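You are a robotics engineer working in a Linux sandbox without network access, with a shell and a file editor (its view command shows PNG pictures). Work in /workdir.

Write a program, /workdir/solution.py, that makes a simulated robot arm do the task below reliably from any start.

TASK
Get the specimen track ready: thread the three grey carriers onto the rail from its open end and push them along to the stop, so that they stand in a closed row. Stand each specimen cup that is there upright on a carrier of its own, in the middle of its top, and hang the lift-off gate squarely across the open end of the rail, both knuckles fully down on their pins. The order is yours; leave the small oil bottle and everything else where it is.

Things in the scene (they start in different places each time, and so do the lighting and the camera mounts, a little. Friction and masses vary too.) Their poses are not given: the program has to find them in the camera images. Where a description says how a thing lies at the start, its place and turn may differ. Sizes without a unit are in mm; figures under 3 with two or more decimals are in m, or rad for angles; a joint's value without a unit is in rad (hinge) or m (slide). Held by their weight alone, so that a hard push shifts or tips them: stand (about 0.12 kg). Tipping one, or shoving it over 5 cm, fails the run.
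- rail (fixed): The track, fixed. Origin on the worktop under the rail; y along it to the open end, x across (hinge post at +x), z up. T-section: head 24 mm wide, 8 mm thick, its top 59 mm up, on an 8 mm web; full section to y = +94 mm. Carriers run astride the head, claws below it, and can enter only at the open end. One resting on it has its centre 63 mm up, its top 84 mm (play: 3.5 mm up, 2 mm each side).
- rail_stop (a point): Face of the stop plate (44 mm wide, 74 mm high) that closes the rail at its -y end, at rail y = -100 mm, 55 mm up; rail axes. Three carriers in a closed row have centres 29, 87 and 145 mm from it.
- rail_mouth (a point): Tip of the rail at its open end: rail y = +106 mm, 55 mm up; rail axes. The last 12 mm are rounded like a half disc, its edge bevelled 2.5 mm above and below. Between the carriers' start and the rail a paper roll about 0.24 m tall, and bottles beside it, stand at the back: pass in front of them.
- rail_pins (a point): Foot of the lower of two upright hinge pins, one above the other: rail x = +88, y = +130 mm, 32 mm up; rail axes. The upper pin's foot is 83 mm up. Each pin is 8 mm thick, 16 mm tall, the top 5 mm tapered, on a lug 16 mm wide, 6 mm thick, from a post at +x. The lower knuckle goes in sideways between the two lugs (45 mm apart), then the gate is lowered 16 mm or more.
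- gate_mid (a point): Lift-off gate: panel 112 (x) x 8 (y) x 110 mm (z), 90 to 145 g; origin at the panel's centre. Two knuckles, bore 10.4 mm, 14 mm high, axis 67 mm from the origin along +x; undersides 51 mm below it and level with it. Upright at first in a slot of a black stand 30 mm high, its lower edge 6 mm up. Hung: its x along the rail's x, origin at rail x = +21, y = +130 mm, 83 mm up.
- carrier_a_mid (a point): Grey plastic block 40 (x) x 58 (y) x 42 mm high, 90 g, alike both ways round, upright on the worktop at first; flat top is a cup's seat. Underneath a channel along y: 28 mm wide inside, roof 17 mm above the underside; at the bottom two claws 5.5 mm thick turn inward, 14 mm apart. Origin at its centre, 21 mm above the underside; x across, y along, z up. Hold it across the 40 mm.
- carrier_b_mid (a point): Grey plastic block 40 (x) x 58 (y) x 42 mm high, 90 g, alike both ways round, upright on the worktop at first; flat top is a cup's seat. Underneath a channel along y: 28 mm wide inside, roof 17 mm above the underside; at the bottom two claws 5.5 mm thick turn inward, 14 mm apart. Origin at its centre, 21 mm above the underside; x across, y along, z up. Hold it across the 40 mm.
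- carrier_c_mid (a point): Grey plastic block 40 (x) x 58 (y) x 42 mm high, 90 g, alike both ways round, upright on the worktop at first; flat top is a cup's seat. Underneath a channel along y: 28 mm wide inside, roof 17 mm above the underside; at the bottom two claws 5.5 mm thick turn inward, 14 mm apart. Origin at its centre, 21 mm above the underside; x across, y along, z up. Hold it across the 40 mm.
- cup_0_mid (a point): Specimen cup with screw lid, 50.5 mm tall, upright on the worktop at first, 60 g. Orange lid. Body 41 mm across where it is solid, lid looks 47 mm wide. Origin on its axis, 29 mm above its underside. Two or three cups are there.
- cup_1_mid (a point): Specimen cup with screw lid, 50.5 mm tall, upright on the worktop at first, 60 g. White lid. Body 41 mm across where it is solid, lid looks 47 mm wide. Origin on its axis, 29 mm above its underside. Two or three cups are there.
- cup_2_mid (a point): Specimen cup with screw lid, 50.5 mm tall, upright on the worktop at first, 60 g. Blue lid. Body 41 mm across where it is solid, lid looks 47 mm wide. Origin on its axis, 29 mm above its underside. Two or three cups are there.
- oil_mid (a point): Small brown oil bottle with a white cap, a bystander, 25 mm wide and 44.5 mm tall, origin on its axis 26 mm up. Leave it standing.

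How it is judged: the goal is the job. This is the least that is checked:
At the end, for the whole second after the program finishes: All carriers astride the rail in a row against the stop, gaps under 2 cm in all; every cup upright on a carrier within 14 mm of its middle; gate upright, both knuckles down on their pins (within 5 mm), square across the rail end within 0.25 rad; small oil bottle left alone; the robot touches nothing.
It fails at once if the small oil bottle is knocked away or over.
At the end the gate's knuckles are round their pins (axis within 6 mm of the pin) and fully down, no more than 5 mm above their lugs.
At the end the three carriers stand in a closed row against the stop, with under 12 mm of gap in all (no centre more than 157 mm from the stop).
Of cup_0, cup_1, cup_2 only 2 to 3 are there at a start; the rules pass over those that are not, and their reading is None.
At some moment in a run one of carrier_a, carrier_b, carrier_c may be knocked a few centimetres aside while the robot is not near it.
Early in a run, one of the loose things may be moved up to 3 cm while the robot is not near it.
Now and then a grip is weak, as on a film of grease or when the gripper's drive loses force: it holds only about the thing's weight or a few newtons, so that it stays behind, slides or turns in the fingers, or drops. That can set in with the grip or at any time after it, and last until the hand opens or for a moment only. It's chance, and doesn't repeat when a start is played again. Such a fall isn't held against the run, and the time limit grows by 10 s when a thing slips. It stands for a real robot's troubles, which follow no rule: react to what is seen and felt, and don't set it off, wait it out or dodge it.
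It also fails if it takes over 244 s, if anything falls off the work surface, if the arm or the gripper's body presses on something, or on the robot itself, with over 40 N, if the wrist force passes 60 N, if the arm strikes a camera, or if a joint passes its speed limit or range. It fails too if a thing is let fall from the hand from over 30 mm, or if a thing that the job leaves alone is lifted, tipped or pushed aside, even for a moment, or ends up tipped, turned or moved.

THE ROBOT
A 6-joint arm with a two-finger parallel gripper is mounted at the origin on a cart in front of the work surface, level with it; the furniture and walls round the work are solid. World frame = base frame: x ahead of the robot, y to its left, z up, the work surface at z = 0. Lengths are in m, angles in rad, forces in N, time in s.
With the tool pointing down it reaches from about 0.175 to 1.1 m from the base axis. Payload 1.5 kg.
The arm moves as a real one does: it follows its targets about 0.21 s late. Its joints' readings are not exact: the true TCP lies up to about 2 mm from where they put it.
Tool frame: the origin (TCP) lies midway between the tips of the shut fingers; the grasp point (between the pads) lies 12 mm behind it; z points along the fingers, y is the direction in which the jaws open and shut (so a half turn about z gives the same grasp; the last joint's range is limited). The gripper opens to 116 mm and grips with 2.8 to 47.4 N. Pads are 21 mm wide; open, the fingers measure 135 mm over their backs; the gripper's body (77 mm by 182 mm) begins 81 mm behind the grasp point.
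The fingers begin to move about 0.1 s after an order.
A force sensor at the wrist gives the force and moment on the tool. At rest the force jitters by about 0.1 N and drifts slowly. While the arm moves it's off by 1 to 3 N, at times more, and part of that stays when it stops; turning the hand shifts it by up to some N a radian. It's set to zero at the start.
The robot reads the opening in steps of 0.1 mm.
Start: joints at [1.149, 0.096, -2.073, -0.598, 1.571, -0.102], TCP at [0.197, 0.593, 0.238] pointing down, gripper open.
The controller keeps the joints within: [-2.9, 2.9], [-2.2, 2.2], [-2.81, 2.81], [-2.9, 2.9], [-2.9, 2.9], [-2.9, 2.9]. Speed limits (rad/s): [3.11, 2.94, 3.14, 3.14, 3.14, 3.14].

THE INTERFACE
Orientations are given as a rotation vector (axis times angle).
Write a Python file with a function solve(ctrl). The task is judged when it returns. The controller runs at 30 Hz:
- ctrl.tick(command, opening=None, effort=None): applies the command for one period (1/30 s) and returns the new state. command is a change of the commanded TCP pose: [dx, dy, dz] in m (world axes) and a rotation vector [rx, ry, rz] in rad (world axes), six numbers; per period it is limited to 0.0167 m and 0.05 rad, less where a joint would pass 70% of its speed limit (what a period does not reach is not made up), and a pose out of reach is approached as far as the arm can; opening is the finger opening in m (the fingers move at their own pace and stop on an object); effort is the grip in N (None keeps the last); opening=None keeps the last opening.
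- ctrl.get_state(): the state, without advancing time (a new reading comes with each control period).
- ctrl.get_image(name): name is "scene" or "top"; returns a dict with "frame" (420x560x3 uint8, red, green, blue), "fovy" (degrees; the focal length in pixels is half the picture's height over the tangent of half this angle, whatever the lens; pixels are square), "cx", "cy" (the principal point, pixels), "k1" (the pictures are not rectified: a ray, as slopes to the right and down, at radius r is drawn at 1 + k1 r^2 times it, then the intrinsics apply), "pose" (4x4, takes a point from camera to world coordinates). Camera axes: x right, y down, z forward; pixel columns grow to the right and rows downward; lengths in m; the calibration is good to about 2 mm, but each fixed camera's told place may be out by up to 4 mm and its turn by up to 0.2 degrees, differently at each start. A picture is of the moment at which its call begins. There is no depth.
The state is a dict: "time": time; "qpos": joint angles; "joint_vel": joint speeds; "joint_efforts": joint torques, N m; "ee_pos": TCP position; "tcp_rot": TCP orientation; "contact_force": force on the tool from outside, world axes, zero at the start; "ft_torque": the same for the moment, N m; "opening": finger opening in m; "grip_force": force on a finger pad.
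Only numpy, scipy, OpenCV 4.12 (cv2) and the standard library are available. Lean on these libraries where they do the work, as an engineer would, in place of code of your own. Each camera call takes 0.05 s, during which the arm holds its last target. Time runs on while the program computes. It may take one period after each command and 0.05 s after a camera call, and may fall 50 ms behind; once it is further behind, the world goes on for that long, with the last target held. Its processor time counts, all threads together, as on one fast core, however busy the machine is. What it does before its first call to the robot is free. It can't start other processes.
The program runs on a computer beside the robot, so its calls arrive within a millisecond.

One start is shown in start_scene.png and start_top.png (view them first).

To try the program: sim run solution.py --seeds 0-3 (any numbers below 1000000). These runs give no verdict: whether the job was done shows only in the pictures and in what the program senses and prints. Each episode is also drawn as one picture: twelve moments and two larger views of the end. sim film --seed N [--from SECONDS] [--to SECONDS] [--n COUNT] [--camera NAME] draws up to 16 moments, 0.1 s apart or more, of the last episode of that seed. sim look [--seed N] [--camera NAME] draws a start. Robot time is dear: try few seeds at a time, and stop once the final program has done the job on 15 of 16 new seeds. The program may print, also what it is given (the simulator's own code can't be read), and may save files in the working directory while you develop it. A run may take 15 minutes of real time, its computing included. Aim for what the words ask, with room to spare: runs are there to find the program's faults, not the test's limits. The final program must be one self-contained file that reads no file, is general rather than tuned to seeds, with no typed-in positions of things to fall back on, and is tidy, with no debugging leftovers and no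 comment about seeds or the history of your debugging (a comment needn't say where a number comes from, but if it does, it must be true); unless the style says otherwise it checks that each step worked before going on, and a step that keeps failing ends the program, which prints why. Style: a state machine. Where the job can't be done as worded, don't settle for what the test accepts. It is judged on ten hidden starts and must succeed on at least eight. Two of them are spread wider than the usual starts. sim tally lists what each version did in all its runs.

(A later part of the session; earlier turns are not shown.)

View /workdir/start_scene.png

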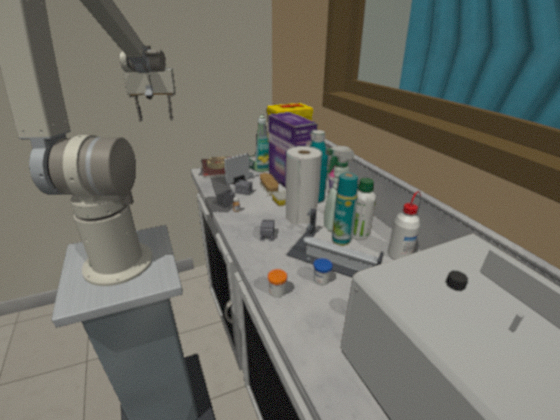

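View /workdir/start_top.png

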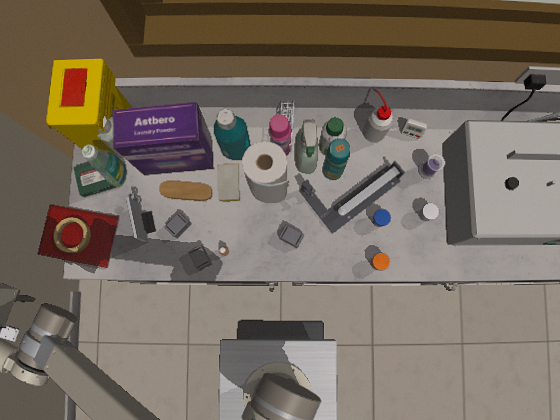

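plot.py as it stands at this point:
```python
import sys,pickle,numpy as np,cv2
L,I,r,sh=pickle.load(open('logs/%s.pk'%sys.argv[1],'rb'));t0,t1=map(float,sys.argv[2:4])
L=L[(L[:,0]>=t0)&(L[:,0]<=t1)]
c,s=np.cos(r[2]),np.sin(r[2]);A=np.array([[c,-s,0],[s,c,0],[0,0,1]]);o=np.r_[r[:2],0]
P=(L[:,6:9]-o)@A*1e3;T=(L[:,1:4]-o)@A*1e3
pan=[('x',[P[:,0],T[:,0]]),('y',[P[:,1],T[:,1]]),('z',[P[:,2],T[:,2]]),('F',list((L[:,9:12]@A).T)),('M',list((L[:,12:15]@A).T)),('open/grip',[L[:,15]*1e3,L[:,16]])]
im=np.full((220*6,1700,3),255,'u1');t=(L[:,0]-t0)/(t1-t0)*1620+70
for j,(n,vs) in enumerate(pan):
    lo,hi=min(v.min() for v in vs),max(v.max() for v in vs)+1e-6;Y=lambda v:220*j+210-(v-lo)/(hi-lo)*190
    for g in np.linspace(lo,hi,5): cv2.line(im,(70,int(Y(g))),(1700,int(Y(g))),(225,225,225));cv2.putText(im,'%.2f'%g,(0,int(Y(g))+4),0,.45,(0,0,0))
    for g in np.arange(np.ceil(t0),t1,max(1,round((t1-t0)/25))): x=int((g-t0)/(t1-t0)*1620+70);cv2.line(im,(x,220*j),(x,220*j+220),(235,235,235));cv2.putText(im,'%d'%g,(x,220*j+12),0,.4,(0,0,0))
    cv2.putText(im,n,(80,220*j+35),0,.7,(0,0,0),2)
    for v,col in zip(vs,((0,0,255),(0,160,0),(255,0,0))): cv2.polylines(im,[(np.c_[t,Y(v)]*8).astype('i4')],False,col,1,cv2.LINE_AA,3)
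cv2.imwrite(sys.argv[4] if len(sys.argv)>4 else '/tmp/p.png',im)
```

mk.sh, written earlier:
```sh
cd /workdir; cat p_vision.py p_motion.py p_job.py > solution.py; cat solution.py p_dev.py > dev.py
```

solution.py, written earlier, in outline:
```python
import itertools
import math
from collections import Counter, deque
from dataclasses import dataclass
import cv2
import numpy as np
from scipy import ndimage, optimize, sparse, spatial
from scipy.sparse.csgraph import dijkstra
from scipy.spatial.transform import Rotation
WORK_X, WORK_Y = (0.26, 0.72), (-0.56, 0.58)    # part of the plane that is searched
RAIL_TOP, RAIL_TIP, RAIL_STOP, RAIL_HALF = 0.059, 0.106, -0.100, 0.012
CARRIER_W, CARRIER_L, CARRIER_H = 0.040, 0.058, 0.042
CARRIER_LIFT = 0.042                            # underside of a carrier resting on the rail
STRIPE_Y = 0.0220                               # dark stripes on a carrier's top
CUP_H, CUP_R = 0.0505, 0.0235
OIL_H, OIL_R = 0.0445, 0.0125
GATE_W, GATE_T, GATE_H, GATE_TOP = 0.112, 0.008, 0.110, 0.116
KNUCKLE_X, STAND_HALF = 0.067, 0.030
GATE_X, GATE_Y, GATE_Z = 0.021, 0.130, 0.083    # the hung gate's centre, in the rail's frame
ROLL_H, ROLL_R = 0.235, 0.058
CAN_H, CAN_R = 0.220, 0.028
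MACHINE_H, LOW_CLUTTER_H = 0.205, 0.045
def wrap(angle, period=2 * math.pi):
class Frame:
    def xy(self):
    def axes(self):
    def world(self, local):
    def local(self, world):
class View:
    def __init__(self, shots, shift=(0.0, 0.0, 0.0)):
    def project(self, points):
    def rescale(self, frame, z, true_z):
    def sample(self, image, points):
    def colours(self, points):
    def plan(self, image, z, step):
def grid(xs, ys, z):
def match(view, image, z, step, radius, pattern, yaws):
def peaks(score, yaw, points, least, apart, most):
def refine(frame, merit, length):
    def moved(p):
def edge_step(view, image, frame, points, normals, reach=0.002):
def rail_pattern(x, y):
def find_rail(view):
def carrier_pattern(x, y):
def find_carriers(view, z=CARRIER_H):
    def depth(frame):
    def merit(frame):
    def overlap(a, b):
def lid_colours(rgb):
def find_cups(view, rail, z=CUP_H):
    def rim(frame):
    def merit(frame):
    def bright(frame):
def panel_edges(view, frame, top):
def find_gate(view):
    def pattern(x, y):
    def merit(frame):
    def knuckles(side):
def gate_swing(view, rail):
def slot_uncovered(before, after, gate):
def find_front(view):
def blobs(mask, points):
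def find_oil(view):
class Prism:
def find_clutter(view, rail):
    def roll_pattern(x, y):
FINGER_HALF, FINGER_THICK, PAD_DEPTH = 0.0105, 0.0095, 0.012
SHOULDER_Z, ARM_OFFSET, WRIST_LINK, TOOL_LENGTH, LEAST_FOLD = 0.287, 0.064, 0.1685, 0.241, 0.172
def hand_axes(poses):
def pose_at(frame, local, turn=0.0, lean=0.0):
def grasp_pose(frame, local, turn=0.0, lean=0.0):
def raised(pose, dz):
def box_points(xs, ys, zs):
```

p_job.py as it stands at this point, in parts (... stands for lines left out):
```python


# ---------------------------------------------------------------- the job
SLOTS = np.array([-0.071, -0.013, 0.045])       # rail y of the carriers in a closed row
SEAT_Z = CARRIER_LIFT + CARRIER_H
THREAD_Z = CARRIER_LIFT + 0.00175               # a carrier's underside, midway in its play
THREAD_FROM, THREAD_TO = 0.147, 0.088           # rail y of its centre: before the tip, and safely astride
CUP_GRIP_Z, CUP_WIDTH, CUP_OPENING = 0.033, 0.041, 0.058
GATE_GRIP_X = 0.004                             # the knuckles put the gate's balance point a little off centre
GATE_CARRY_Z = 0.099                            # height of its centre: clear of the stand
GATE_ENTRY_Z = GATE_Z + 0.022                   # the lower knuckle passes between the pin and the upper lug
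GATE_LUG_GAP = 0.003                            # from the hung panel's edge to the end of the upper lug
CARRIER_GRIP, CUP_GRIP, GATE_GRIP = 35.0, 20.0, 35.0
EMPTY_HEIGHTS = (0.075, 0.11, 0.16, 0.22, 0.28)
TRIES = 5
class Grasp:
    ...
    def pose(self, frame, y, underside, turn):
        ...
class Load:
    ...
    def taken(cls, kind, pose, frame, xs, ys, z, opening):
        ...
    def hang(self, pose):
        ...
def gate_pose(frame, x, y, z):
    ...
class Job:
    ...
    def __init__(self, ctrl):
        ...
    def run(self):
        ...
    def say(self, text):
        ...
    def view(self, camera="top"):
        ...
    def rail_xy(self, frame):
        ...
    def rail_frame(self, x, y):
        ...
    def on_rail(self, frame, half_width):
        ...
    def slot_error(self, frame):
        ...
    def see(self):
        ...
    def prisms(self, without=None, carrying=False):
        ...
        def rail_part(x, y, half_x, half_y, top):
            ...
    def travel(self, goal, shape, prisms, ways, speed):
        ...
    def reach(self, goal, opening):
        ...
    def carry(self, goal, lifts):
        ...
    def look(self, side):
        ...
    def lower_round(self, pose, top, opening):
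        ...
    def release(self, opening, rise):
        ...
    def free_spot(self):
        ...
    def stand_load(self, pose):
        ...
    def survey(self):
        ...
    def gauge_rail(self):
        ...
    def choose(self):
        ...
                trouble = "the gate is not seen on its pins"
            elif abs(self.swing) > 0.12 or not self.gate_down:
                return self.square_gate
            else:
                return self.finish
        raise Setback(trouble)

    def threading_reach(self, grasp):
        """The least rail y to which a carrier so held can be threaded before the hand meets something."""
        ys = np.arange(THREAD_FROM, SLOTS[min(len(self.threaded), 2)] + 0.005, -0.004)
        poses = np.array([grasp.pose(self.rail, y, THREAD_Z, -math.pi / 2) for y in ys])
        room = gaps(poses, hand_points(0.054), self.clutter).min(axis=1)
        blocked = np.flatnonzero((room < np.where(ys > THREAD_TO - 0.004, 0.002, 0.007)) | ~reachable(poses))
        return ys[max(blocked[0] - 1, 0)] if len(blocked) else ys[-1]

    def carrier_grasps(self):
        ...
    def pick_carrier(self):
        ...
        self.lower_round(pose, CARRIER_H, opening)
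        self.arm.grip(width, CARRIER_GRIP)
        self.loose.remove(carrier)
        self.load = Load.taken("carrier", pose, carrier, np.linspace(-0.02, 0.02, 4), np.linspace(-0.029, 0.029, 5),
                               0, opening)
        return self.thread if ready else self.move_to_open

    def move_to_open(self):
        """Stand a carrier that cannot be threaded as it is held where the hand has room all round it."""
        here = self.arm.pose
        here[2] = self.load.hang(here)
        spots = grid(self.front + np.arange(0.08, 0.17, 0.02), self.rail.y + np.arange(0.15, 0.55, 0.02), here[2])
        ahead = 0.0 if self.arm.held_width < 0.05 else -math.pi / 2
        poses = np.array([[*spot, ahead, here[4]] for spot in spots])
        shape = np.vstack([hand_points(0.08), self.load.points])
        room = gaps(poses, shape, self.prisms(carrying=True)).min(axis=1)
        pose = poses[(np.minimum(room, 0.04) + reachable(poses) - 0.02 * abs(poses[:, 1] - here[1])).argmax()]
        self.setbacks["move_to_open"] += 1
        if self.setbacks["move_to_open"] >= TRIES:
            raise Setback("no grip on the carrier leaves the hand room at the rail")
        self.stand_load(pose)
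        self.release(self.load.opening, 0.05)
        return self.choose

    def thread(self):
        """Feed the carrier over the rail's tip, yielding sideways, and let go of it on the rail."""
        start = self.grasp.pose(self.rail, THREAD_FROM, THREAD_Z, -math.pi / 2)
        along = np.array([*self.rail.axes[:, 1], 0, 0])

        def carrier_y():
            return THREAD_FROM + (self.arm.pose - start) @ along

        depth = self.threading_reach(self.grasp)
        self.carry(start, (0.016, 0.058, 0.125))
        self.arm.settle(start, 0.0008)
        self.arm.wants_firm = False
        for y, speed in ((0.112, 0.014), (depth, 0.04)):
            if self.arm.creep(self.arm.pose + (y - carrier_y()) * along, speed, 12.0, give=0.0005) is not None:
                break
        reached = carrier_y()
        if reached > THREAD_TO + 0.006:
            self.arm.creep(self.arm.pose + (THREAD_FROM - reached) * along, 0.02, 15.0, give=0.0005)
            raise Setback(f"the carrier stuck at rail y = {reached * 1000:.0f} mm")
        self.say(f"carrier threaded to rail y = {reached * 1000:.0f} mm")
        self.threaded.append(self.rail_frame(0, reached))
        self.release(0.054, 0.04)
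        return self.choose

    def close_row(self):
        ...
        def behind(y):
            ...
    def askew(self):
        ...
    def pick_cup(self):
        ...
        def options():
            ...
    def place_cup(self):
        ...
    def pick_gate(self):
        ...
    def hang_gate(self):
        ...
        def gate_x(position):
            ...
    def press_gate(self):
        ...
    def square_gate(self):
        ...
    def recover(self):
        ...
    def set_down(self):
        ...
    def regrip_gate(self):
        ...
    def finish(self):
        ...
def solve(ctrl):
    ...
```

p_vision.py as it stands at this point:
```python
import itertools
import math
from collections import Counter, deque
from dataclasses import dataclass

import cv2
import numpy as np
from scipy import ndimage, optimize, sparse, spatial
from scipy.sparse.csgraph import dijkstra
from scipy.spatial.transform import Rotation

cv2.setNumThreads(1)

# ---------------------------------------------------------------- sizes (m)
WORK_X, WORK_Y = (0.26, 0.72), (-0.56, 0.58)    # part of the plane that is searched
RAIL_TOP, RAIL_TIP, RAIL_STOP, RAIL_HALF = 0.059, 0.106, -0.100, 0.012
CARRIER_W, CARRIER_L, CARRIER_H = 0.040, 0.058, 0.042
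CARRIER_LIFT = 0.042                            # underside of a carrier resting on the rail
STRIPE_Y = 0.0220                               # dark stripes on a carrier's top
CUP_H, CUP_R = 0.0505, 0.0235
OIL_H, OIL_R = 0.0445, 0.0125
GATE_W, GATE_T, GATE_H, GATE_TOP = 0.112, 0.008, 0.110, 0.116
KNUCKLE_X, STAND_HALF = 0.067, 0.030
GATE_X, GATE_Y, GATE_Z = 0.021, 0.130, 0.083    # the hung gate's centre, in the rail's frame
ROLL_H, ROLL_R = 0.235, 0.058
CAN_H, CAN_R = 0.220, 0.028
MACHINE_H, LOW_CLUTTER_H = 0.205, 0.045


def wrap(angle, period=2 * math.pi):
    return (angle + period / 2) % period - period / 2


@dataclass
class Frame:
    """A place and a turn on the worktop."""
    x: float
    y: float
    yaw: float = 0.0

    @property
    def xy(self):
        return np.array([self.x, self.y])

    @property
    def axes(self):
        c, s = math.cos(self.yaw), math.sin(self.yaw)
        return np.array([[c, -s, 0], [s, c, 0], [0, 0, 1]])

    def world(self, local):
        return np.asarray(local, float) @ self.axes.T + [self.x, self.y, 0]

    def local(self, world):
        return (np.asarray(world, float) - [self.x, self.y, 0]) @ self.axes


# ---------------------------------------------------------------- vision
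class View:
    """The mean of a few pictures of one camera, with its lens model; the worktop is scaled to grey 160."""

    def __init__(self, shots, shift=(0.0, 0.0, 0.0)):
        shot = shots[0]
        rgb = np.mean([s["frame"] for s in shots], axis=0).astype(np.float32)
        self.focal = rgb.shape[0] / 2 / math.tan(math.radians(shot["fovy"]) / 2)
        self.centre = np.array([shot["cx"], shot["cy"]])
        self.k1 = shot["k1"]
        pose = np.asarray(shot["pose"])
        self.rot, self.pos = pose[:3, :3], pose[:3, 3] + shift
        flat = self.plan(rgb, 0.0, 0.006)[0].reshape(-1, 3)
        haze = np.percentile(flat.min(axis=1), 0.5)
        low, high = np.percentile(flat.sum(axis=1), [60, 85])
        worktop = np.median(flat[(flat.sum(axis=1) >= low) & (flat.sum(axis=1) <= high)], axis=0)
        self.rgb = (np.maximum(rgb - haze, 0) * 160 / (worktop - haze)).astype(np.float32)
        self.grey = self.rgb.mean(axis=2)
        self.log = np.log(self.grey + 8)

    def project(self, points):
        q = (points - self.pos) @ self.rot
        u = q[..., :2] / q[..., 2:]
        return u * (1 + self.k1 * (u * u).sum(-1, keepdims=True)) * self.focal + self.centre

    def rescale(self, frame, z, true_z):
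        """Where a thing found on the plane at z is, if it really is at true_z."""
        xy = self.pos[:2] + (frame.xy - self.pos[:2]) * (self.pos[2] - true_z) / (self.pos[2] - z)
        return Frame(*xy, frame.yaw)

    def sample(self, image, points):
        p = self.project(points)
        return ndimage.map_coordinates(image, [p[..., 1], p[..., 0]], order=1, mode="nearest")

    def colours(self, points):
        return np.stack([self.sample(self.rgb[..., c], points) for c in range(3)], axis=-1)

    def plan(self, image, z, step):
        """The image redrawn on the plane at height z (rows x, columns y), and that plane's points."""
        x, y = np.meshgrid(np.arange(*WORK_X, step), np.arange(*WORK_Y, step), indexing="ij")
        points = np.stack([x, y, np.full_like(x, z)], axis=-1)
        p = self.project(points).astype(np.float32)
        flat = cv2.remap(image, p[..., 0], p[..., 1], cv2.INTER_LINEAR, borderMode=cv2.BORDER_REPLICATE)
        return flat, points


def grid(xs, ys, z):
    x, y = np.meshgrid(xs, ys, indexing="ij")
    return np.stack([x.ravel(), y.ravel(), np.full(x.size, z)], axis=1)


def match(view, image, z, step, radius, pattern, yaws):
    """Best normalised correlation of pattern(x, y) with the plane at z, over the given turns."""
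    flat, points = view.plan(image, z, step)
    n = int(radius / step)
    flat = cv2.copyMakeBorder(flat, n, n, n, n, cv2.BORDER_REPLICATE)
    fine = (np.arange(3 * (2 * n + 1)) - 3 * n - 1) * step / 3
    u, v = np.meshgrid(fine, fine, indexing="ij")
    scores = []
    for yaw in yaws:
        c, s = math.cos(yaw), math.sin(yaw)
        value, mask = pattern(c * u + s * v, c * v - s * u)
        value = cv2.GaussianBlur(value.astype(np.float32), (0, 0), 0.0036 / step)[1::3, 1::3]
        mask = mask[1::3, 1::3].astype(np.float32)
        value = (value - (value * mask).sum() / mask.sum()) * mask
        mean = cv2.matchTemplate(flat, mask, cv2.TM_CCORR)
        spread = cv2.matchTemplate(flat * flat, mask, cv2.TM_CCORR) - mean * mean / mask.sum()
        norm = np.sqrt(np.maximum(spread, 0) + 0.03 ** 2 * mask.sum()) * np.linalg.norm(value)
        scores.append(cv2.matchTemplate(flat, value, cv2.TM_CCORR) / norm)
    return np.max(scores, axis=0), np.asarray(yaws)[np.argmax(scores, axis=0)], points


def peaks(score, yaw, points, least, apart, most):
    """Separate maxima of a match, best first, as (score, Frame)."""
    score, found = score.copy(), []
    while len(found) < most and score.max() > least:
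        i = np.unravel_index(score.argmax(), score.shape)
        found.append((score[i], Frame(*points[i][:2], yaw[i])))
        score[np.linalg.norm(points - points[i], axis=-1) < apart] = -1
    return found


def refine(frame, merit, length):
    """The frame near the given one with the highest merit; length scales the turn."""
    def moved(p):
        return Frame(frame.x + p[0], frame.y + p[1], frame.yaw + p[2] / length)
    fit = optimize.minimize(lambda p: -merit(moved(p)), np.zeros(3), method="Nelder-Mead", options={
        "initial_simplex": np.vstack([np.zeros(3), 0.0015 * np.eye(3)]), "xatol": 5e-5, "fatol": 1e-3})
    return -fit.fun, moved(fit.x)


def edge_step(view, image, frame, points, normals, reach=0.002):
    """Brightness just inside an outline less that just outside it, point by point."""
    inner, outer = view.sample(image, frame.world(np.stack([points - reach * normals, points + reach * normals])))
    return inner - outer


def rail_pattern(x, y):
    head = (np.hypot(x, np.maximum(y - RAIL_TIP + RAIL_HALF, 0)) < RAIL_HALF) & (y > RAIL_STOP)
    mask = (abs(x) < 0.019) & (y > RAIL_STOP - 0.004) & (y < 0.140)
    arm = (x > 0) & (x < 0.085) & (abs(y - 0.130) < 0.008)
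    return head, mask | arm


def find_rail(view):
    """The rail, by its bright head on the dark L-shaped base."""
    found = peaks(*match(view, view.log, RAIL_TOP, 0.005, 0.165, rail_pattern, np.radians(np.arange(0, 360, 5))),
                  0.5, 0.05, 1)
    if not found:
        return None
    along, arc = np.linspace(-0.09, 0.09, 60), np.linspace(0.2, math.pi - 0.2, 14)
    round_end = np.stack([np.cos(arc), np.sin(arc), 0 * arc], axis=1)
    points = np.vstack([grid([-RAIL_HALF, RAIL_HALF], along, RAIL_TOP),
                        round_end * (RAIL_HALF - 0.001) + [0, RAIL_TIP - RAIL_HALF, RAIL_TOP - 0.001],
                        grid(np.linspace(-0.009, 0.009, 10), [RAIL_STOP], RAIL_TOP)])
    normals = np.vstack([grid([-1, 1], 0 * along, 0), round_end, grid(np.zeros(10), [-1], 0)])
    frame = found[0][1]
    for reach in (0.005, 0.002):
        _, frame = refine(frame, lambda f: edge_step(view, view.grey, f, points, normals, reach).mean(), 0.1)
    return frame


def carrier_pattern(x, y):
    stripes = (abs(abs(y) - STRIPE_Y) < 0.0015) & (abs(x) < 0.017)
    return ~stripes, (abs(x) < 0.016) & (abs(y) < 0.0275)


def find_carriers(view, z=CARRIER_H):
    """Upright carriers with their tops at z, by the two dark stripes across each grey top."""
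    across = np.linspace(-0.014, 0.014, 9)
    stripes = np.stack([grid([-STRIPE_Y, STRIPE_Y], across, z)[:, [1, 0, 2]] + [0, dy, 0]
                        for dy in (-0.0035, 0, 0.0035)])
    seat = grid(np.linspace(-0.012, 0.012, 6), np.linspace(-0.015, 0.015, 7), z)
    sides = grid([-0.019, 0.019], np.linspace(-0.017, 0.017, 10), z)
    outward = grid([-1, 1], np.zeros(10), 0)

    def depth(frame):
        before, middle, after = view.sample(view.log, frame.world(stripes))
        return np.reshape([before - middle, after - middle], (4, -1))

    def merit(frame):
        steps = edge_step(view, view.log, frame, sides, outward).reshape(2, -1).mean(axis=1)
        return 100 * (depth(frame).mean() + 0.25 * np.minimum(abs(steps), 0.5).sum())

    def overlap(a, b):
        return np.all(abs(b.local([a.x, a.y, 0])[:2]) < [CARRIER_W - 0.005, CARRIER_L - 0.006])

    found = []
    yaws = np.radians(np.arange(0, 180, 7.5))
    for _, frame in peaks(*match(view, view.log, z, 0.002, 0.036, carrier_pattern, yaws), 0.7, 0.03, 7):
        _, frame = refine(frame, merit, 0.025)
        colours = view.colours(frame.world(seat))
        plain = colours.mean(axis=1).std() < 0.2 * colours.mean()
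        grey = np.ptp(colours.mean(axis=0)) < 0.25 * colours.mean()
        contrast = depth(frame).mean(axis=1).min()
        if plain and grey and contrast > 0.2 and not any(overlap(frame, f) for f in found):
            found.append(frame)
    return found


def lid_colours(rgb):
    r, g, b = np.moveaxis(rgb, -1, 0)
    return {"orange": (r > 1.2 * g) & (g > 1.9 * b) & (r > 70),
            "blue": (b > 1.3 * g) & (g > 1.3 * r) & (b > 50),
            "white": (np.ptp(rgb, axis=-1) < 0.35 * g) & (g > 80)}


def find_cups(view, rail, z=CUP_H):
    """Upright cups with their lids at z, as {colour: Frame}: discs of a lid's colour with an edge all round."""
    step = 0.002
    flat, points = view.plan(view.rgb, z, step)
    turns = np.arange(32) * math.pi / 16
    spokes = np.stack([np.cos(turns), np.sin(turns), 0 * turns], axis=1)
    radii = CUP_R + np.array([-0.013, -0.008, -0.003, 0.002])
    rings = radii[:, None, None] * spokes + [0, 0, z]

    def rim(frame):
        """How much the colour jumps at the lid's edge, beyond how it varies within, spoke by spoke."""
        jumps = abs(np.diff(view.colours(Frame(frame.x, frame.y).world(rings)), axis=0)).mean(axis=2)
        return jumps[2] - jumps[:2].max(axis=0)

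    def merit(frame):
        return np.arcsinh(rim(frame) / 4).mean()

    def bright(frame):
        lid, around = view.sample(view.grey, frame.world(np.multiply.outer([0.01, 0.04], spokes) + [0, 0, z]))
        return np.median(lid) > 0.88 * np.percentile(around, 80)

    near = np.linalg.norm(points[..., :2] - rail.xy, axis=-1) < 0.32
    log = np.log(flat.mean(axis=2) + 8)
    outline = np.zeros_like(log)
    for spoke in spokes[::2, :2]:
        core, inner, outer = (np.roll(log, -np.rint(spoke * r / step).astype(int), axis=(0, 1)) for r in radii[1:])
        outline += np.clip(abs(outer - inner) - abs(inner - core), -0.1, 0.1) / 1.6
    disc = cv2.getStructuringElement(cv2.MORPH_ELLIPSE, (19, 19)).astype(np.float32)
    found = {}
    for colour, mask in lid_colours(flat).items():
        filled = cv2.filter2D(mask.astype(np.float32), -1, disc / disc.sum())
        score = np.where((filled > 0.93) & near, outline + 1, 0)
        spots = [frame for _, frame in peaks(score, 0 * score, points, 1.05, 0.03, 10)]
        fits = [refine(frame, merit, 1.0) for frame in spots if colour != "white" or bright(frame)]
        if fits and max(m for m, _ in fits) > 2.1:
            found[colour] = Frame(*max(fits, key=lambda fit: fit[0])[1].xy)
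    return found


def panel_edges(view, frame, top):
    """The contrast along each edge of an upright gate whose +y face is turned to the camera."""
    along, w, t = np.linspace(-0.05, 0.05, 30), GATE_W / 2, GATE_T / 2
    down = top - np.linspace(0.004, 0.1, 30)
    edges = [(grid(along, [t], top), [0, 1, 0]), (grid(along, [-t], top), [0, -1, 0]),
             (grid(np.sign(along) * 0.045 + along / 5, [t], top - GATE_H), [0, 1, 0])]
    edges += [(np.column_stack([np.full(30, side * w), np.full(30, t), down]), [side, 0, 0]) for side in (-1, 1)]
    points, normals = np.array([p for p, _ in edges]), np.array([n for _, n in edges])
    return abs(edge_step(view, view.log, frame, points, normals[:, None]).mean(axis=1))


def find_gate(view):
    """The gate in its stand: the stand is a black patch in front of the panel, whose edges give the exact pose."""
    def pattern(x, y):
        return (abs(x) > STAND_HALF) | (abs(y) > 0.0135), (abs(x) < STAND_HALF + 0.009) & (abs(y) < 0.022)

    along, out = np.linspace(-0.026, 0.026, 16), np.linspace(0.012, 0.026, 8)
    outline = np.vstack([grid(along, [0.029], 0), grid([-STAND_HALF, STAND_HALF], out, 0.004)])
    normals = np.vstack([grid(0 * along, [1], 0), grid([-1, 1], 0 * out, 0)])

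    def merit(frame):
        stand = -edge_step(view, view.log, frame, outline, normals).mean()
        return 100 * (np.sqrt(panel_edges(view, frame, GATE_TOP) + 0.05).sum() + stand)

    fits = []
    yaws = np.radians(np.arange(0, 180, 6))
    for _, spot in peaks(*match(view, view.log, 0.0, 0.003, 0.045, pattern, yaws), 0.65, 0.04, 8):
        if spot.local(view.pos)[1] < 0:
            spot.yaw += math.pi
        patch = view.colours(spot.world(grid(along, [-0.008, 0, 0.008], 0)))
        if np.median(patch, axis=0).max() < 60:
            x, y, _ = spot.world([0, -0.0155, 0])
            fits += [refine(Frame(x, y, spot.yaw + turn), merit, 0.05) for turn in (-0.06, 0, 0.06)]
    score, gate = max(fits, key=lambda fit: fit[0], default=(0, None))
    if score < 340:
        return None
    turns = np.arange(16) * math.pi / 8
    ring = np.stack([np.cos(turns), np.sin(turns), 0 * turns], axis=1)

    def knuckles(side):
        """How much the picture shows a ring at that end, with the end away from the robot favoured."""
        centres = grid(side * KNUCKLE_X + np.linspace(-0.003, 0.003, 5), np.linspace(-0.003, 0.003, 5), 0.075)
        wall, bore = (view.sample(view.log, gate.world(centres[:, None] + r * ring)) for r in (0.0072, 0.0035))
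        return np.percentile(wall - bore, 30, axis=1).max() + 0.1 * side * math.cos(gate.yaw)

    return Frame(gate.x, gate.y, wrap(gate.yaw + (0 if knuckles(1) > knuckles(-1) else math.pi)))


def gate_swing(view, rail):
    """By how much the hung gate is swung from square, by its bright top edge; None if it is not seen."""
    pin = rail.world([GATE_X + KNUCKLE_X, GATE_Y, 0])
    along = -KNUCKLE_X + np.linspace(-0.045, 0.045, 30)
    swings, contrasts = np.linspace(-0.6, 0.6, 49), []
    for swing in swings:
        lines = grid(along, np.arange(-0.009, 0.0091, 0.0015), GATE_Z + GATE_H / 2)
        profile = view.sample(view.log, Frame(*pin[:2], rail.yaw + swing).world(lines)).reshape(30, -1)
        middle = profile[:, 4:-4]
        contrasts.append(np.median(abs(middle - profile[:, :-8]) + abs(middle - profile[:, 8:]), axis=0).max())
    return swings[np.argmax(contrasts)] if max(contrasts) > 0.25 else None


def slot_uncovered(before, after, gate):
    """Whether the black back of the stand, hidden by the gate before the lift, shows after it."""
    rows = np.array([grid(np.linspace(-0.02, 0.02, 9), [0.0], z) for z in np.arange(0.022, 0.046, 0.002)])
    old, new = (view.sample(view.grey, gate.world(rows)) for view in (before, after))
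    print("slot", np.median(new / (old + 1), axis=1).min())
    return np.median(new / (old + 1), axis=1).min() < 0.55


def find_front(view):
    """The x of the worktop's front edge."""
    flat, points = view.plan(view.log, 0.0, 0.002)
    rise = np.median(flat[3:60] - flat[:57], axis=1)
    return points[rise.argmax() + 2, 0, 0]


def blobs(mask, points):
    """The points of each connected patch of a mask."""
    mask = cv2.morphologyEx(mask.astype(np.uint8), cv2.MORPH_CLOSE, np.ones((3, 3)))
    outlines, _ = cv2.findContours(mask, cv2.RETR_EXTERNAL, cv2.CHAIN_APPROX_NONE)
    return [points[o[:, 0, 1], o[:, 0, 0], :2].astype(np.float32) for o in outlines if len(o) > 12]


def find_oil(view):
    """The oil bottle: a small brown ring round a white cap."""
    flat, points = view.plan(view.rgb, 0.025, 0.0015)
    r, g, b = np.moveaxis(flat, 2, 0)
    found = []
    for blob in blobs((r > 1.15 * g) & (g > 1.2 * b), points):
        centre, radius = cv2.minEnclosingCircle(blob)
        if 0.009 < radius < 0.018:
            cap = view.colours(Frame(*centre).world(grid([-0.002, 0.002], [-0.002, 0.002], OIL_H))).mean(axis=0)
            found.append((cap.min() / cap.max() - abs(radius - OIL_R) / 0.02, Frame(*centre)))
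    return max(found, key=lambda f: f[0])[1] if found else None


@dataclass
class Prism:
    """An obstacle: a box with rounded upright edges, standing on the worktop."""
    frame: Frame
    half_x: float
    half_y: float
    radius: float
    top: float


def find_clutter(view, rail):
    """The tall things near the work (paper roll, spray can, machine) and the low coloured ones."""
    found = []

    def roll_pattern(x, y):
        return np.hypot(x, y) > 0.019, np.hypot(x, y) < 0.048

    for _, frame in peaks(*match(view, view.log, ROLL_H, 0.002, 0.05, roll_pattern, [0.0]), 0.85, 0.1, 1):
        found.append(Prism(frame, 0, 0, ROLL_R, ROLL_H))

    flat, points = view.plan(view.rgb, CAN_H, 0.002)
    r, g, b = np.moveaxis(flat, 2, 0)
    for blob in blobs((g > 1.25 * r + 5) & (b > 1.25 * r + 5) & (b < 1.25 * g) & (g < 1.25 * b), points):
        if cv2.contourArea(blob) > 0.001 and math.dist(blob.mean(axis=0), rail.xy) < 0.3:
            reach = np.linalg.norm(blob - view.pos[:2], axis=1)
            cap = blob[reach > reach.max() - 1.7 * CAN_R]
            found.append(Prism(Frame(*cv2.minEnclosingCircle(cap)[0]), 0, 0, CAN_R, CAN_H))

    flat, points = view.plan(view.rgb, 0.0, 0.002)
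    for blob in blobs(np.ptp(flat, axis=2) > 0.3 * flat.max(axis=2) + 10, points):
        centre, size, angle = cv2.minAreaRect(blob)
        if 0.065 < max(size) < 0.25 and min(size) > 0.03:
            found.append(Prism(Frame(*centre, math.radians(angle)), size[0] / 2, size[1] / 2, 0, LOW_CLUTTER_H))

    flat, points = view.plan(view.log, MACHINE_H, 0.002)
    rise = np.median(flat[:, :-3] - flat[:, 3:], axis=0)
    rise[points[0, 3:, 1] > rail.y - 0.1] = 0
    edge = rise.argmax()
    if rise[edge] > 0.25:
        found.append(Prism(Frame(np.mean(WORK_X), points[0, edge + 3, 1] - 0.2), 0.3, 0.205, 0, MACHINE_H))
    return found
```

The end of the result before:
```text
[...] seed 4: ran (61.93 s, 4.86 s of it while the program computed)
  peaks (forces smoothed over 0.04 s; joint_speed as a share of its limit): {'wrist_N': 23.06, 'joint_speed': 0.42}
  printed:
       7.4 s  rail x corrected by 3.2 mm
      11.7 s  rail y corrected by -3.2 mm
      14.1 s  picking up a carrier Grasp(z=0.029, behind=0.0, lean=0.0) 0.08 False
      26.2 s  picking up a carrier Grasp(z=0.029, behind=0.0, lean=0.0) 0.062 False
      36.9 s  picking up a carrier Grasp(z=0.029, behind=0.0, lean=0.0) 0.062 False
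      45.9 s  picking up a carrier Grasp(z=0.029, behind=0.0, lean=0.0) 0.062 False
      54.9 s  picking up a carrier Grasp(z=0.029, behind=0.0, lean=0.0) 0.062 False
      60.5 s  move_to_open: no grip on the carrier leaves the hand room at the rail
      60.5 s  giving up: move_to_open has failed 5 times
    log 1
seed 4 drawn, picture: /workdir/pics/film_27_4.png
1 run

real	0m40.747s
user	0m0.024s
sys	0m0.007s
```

```bash
cd /workdir; python3 - <<'E'
def rep(a,b):
    global s
    assert s.count(a)==1,(s.count(a),a)
    s=s.replace(a,b)
def between(a,b,new):
    global s
    i=s.index(a);j=s.index(b,i);s=s[:i]+new+s[j:]
s=open('p_job.py').read()
rep("0.147, 0.088","0.145, 0.094")
between("@dataclass\nclass Grasp","@dataclass\nclass Load",'''@dataclass
class Grasp:
    """How a carrier is held: pads at height z and this far behind its centre, the hand leaning back."""
    z: float
    behind: float
    lean: float
    width: float = CARRIER_W

    def pose(self, frame, y=0.0, underside=0.0, flip=False):
        """The pose with the carrier's centre at y of a frame; flipped, the hand comes from the other end."""
        turn = wrap((-math.pi / 2 if self.width == CARRIER_W else 0.0) + math.pi * flip)
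        local = [-self.behind * math.cos(turn), y - self.behind * math.sin(turn), underside + self.z]
        pose = grasp_pose(frame, local, turn, self.lean)
        pose[3] = wrap(pose[3])
        return pose


''')
between("    def threading_reach","    def move_to_open",'''    def threading_room(self, grasp):
        """To which rail y a carrier so held can be threaded, and the hand's least room until it is astride."""
        end = SLOTS[min(len(self.threaded), 2)] + (0.005 if grasp.width == CARRIER_W else 0.025)
        ys = np.arange(THREAD_FROM, end, -0.003)
        poses = grasp.pose(self.rail, 0, THREAD_Z) + np.outer(ys, [*self.rail.axes[:, 1], 0, 0])
        room = np.where(reachable(poses), gaps(poses, hand_points(grasp.width + 0.014), self.clutter).min(axis=1), -1)
        needed = ys > THREAD_TO - 0.001
        blocked = np.flatnonzero(~needed & (room < 0.007))
        return ys[blocked[0] - 1] if len(blocked) else ys[-1], room[needed].min()

    def carrier_grasps(self):
        """Every way to grip a loose carrier, as (merit, carrier, grasp, pose, opening, fit for threading).

        A carrier is held across its width.  Only if the hand has no room for that is it held end to end.
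        """
        grasps = [Grasp(*g) for g in itertools.product((0.029, 0.037), (0.0, 0.007, 0.013), (0, 0.1, 0.2, 0.3, 0.45))]
        grasps += [Grasp(0.035, 0.0, lean, CARRIER_L) for lean in (0, 0.3)]
        depths, rooms = np.transpose([self.threading_room(grasp) for grasp in grasps])
        widths = np.array([grasp.width for grasp in grasps])
        fit = (rooms > 0.002) & (widths == CARRIER_W)
        if not fit.any():
            fit = rooms > 0.002
        mouth = self.rail.world([0, THREAD_FROM, 0])[:2]
        for carrier, spare, flip in itertools.product(self.loose, (0.022, 0.013), (False, True)):
            prisms = self.prisms(carrier)
            for k, grasp in enumerate(grasps):
                pose = grasp.pose(carrier, flip=flip)
                room = clearance([pose, raised(pose, 0.04)], hand_points(grasp.width + spare), prisms)
                ready = bool(fit[k] and room > 0.003)
                merit = (min(room, 0.009) - 0.005 * grasp.lean - 0.15 * grasp.behind - 0.15 * grasp.z + 0.2 * spare
                         - 0.1 * grasp.width - 0.0003 * abs(pose[3] + 0.5) - 0.02 * math.dist(carrier.xy, mouth))
                if ready:
                    merit += 1 + 0.6 * min(rooms[k], 0.009) - 0.1 * max(depths[k], 0.075)
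                if room > 0:
                    yield merit, carrier, grasp, pose, grasp.width + spare, ready

    def pick_carrier(self):
        options = list(self.carrier_grasps())
        if not options:
            raise Setback("there is no room for the hand at any carrier")
        _, carrier, self.grasp, pose, opening, ready = max(options, key=lambda option: option[0])
        self.say(f"picking up a carrier {self.grasp} {opening} {ready} {self.threading_room(self.grasp)}")
        self.lower_round(pose, CARRIER_H, opening)
        self.arm.grip(self.grasp.width, CARRIER_GRIP)
        self.loose.remove(carrier)
        self.load = Load.taken("carrier", pose, carrier, np.linspace(-0.02, 0.02, 4), np.linspace(-0.029, 0.029, 5),
                               0, opening)
        return self.thread if ready else self.move_to_open

''')
rep("ahead = 0.0 if self.arm.held_width < 0.05 else -math.pi / 2","ahead = 0.0 if self.grasp.width == CARRIER_W else -math.pi / 2")
rep("self.grasp.pose(self.rail, THREAD_FROM, THREAD_Z, -math.pi / 2)","self.grasp.pose(self.rail, THREAD_FROM, THREAD_Z)")
rep("depth = self.threading_reach(self.grasp)","depth, _ = self.threading_room(self.grasp)")
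rep("self.release(0.054, 0.04)","self.release(self.grasp.width + 0.014, 0.04)")
rep("reached > THREAD_TO + 0.006","reached > THREAD_TO + 0.004")
open('p_job.py','w').write(s)
s=open('p_vision.py').read();rep("0.235, 0.058","0.24, 0.056");open('p_vision.py','w').write(s)
E
sh mk.sh; cat > t4.py <<'E'
from solution import *
import pickle,time,sys
class C:
    def __init__(s,k): s.o=pickle.load(open('d/g%d.pk'%k,'rb'))
    def get_state(s): return dict(time=0,ee_pos=np.array([.255,.23,.17]),tcp_rot=np.array([np.pi,0,0]),opening=.06,contact_force=np.zeros(3))
    def get_image(s,n): return s.o[n][0]
for k in range(23):
    j=Job(C(k));j.survey();print(k,end=' ')
    def mv(p,speed=0): j.arm.target=np.array(p);n.append(1)
    j.arm.move=mv;j.arm.wait=lambda s:0
    for i in range(3):
        t=time.time();_,c,g,pose,op,ready=max(j.carrier_grasps(),key=lambda o:o[0]);d,r=j.threading_room(g)
        n=[];j.arm.target=np.array([.255,.23,.17,0,0]);j.arm.opening=.054;j.reach(raised(pose,.03),op)
        room=clearance(pose,hand_points(op),j.prisms(c))
        j.loose.remove(c);j.arm.target=pose;j.arm.held_width=g.width;j.load=Load.taken("carrier", pose, c, np.linspace(-0.02, 0.02, 4), np.linspace(-0.029, 0.029, 5),0,op)
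        n=[]
        try: j.carry(g.pose(j.rail,THREAD_FROM,THREAD_Z),(.016,.058,.125))
        except Setback: n=[0]*99
        j.threaded.append(j.rail_frame(0,d));j.load=None
        print('| z%d b%d l%.2f w%d o%d %s d%d r%d/%d n%d %.1fs'%(g.z*1e3,g.behind*1e3,g.lean,g.width*1e3,op*1e3,'R' if ready else '-',d*1e3,r*1e3,room*1e3,len(n),time.time()-t),end=' ')
    j.row_closed=True;j.cups={};pose=gate_pose(j.gate,0,0,GATE_CARRY_Z);j.arm.target=pose;j.arm.held_width=.008
    j.load = Load.taken("gate", pose, j.gate, np.linspace(-GATE_W / 2, KNUCKLE_X + 0.01, 12), [-0.005, 0.005],.044, 0.03)
    zs=[];j.arm.move=lambda p,speed=0:zs.append(round(p[2]*1e3));t=time.time()
    try: j.carry(gate_pose(j.rail,-.008,GATE_Y,GATE_ENTRY_Z),(.044,.06,.125))
    except Setback: zs='FAIL'
    print('| gate',zs,'%.1f'%(time.time()-t))
E
python3 t4.py; python3 plot.py 1 0 26
```

View /tmp/p.png

```text
0 | z29 b0 l0.00 w40 o62 R d69 r30/30 n3 0.2s | z29 b0 l0.00 w40 o62 R d69 r30/17 n4 0.2s | z29 b0 l0.00 w40 o62 R d69 r30/15 n3 0.1s | gate [87, 87, 87, 87, 87, 93, 93] 0.1
1 | z29 b0 l0.30 w40 o62 R d72 r18/36 n3 0.2s | z29 b0 l0.30 w40 o62 R d72 r18/30 n3 0.2s | z29 b0 l0.30 w40 o62 R d72 r18/39 n4 0.2s | gate [87, 93, 93] 0.0
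2 | z29 b0 l0.45 w40 o62 R d66 r12/11 n3 0.2s | z29 b0 l0.30 w40 o62 R d81 r16/45 n3 0.2s | z29 b0 l0.30 w40 o62 R d81 r16/13 n7 0.2s | gate [87, 87, 87, 87, 93, 93] 0.1
3 | z29 b0 l0.00 w40 o62 R d-65 r50/47 n4 0.3s | z29 b7 l0.45 w40 o62 R d-5 r50/13 n2 0.1s | z29 b0 l0.00 w40 o62 R d51 r50/33 n3 0.2s | gate [87, 87, 93, 93] 0.1
4 | z29 b7 l0.20 w40 o62 R d93 r2/50 n10 0.3s | z29 b7 l0.20 w40 o62 R d93 r2/29 n6 0.3s | z35 b0 l0.00 w58 o80 - d72 r48/39 n2 0.1s | gate [168, 168, 168, 93] 0.2
5 | z29 b0 l0.00 w40 o62 R d-65 r33/26 n3 0.3s | z29 b0 l0.00 w40 o62 R d-5 r33/21 n6 0.2s | z29 b0 l0.00 w40 o62 R d51 r33/50 n3 0.1s | gate [87, 87, 93, 93] 0.1
6 | z29 b0 l0.30 w40 o62 R d75 r21/18 n4 0.2s | z29 b0 l0.30 w40 o62 R d75 r21/47 n5 0.2s | z29 b0 l0.30 w40 o62 R d75 r21/50 n4 0.1s | gate [87, 87, 87, 93, 93] 0.1
7 | z29 b0 l0.00 w40 o62 R d-65 r50/45 n2 0.2s | z29 b0 l0.00 w40 o62 R d-5 r50/31 n3 0.2s | z29 b0 l0.00 w40 o62 R d51 r50/28 n2 0.1s | gate [87, 87, 93, 93] 0.1
8 | z29 b0 l0.00 w40 o62 R d-65 r35/28 n4 0.3s | z29 b0 l0.00 w40 o62 R d-5 r35/48 n5 0.2s | z35 b0 l0.00 w58 o80 - d72 r50/15 n2 0.1s | gate [103, 103, 103, 103, 103, 93] 0.1
9 | z29 b0 l0.00 w40 o62 R d-65 r43/43 n4 0.2s | z29 b13 l0.45 w40 o62 R d-5 r50/10 n2 0.1s | z29 b0 l0.00 w40 o62 R d51 r43/24 n3 0.2s | gate [103, 103, 103, 103, 103, 93] 0.1
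10 | z29 b7 l0.30 w40 o62 R d93 r6/18 n3 0.2s | z29 b7 l0.30 w40 o62 R d93 r6/26 n4 0.2s | z29 b7 l0.30 w40 o62 R d93 r6/19 n3 0.1s | gate [87, 93, 93] 0.0
11 | z29 b0 l0.10 w40 o62 R d-65 r50/9 n4 0.3s | z29 b0 l0.00 w40 o62 R d-5 r50/20 n4 0.2s | z35 b0 l0.00 w58 o80 - d72 r50/35 n2 0.1s | gate [103, 103, 103, 103, 103, 93] 0.1
12 | z29 b0 l0.45 w40 o62 R d51 r8/16 n2 0.2s | z29 b0 l0.20 w40 o62 R d72 r11/11 n3 0.2s | z29 b0 l0.20 w40 o62 R d72 r11/15 n3 0.1s | gate [87, 87, 93, 93] 0.1
13 | z29 b7 l0.10 w40 o62 R d87 r10/27 n3 0.3s | z29 b7 l0.10 w40 o62 R d87 r10/22 n4 0.2s | z29 b7 l0.10 w40 o62 R d87 r10/19 n5 0.1s | gate [87, 93, 93] 0.1
14 | z29 b0 l0.00 w40 o62 R d-65 r50/50 n2 0.2s | z29 b0 l0.00 w40 o62 R d-5 r50/50 n3 0.2s | z29 b0 l0.00 w40 o62 R d51 r50/26 n3 0.1s | gate [87, 87, 93, 93] 0.1
15 | z29 b0 l0.00 w40 o62 R d-65 r14/50 n3 0.2s | z29 b0 l0.00 w40 o62 R d-5 r14/50 n4 0.2s | z35 b0 l0.00 w58 o80 - d72 r50/20 n2 0.1s | gate [87, 87, 93, 93] 0.1
16 | z29 b7 l0.10 w40 o62 R d93 r6/19 n4 0.2s | z29 b7 l0.10 w40 o62 R d93 r6/35 n4 0.2s | z29 b7 l0.10 w40 o62 R d93 r6/50 n6 0.1s | gate [87, 87, 87, 93, 93] 0.1
17 | z29 b0 l0.00 w40 o62 R d-65 r50/33 n3 0.3s | z29 b0 l0.00 w40 o62 R d-5 r50/15 n3 0.2s | z29 b0 l0.00 w40 o62 R d51 r50/8 n4 0.2s | gate [103, 103, 103, 103, 103, 103, 93] 0.1
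18 | z29 b0 l0.30 w40 o62 R d90 r10/19 n4 0.3s | z29 b0 l0.30 w40 o62 R d90 r10/12 n6 0.2s | z29 b0 l0.45 w40 o62 R d75 r6/8 n3 0.3s | gate [103, 103, 103, 93] 0.1
19 | z29 b0 l0.00 w40 o62 R d-65 r50/46 n3 0.3s | z29 b0 l0.00 w40 o62 R d-5 r50/8 n4 0.3s | z29 b13 l0.45 w40 o62 R d51 r50/4 n3 0.1s | gate [168, 168, 93] 0.1
20 | z29 b0 l0.00 w40 o62 R d-65 r50/16 n2 0.2s | z29 b0 l0.00 w40 o62 R d-5 r50/9 n3 0.2s | z29 b0 l0.00 w40 o62 R d51 r50/19 n3 0.1s | gate [103, 103, 103, 103, 103, 93] 0.1
21 | z29 b13 l0.10 w40 o62 R d93 r8/32 n3 0.3s | z29 b13 l0.10 w40 o62 R d93 r8/23 n4 0.2s | z29 b13 l0.10 w40 o62 R d93 r8/10 n3 0.2s | gate [103, 103, 103, 103, 103, 93] 0.1
22 | z29 b0 l0.00 w40 o62 R d-65 r16/37 n2 0.2s | z29 b0 l0.00 w40 o62 R d-5 r16/29 n5 0.2s | z29 b0 l0.00 w40 o62 R d51 r16/33 n3 0.1s | gate [87, 93, 93] 0.0
```

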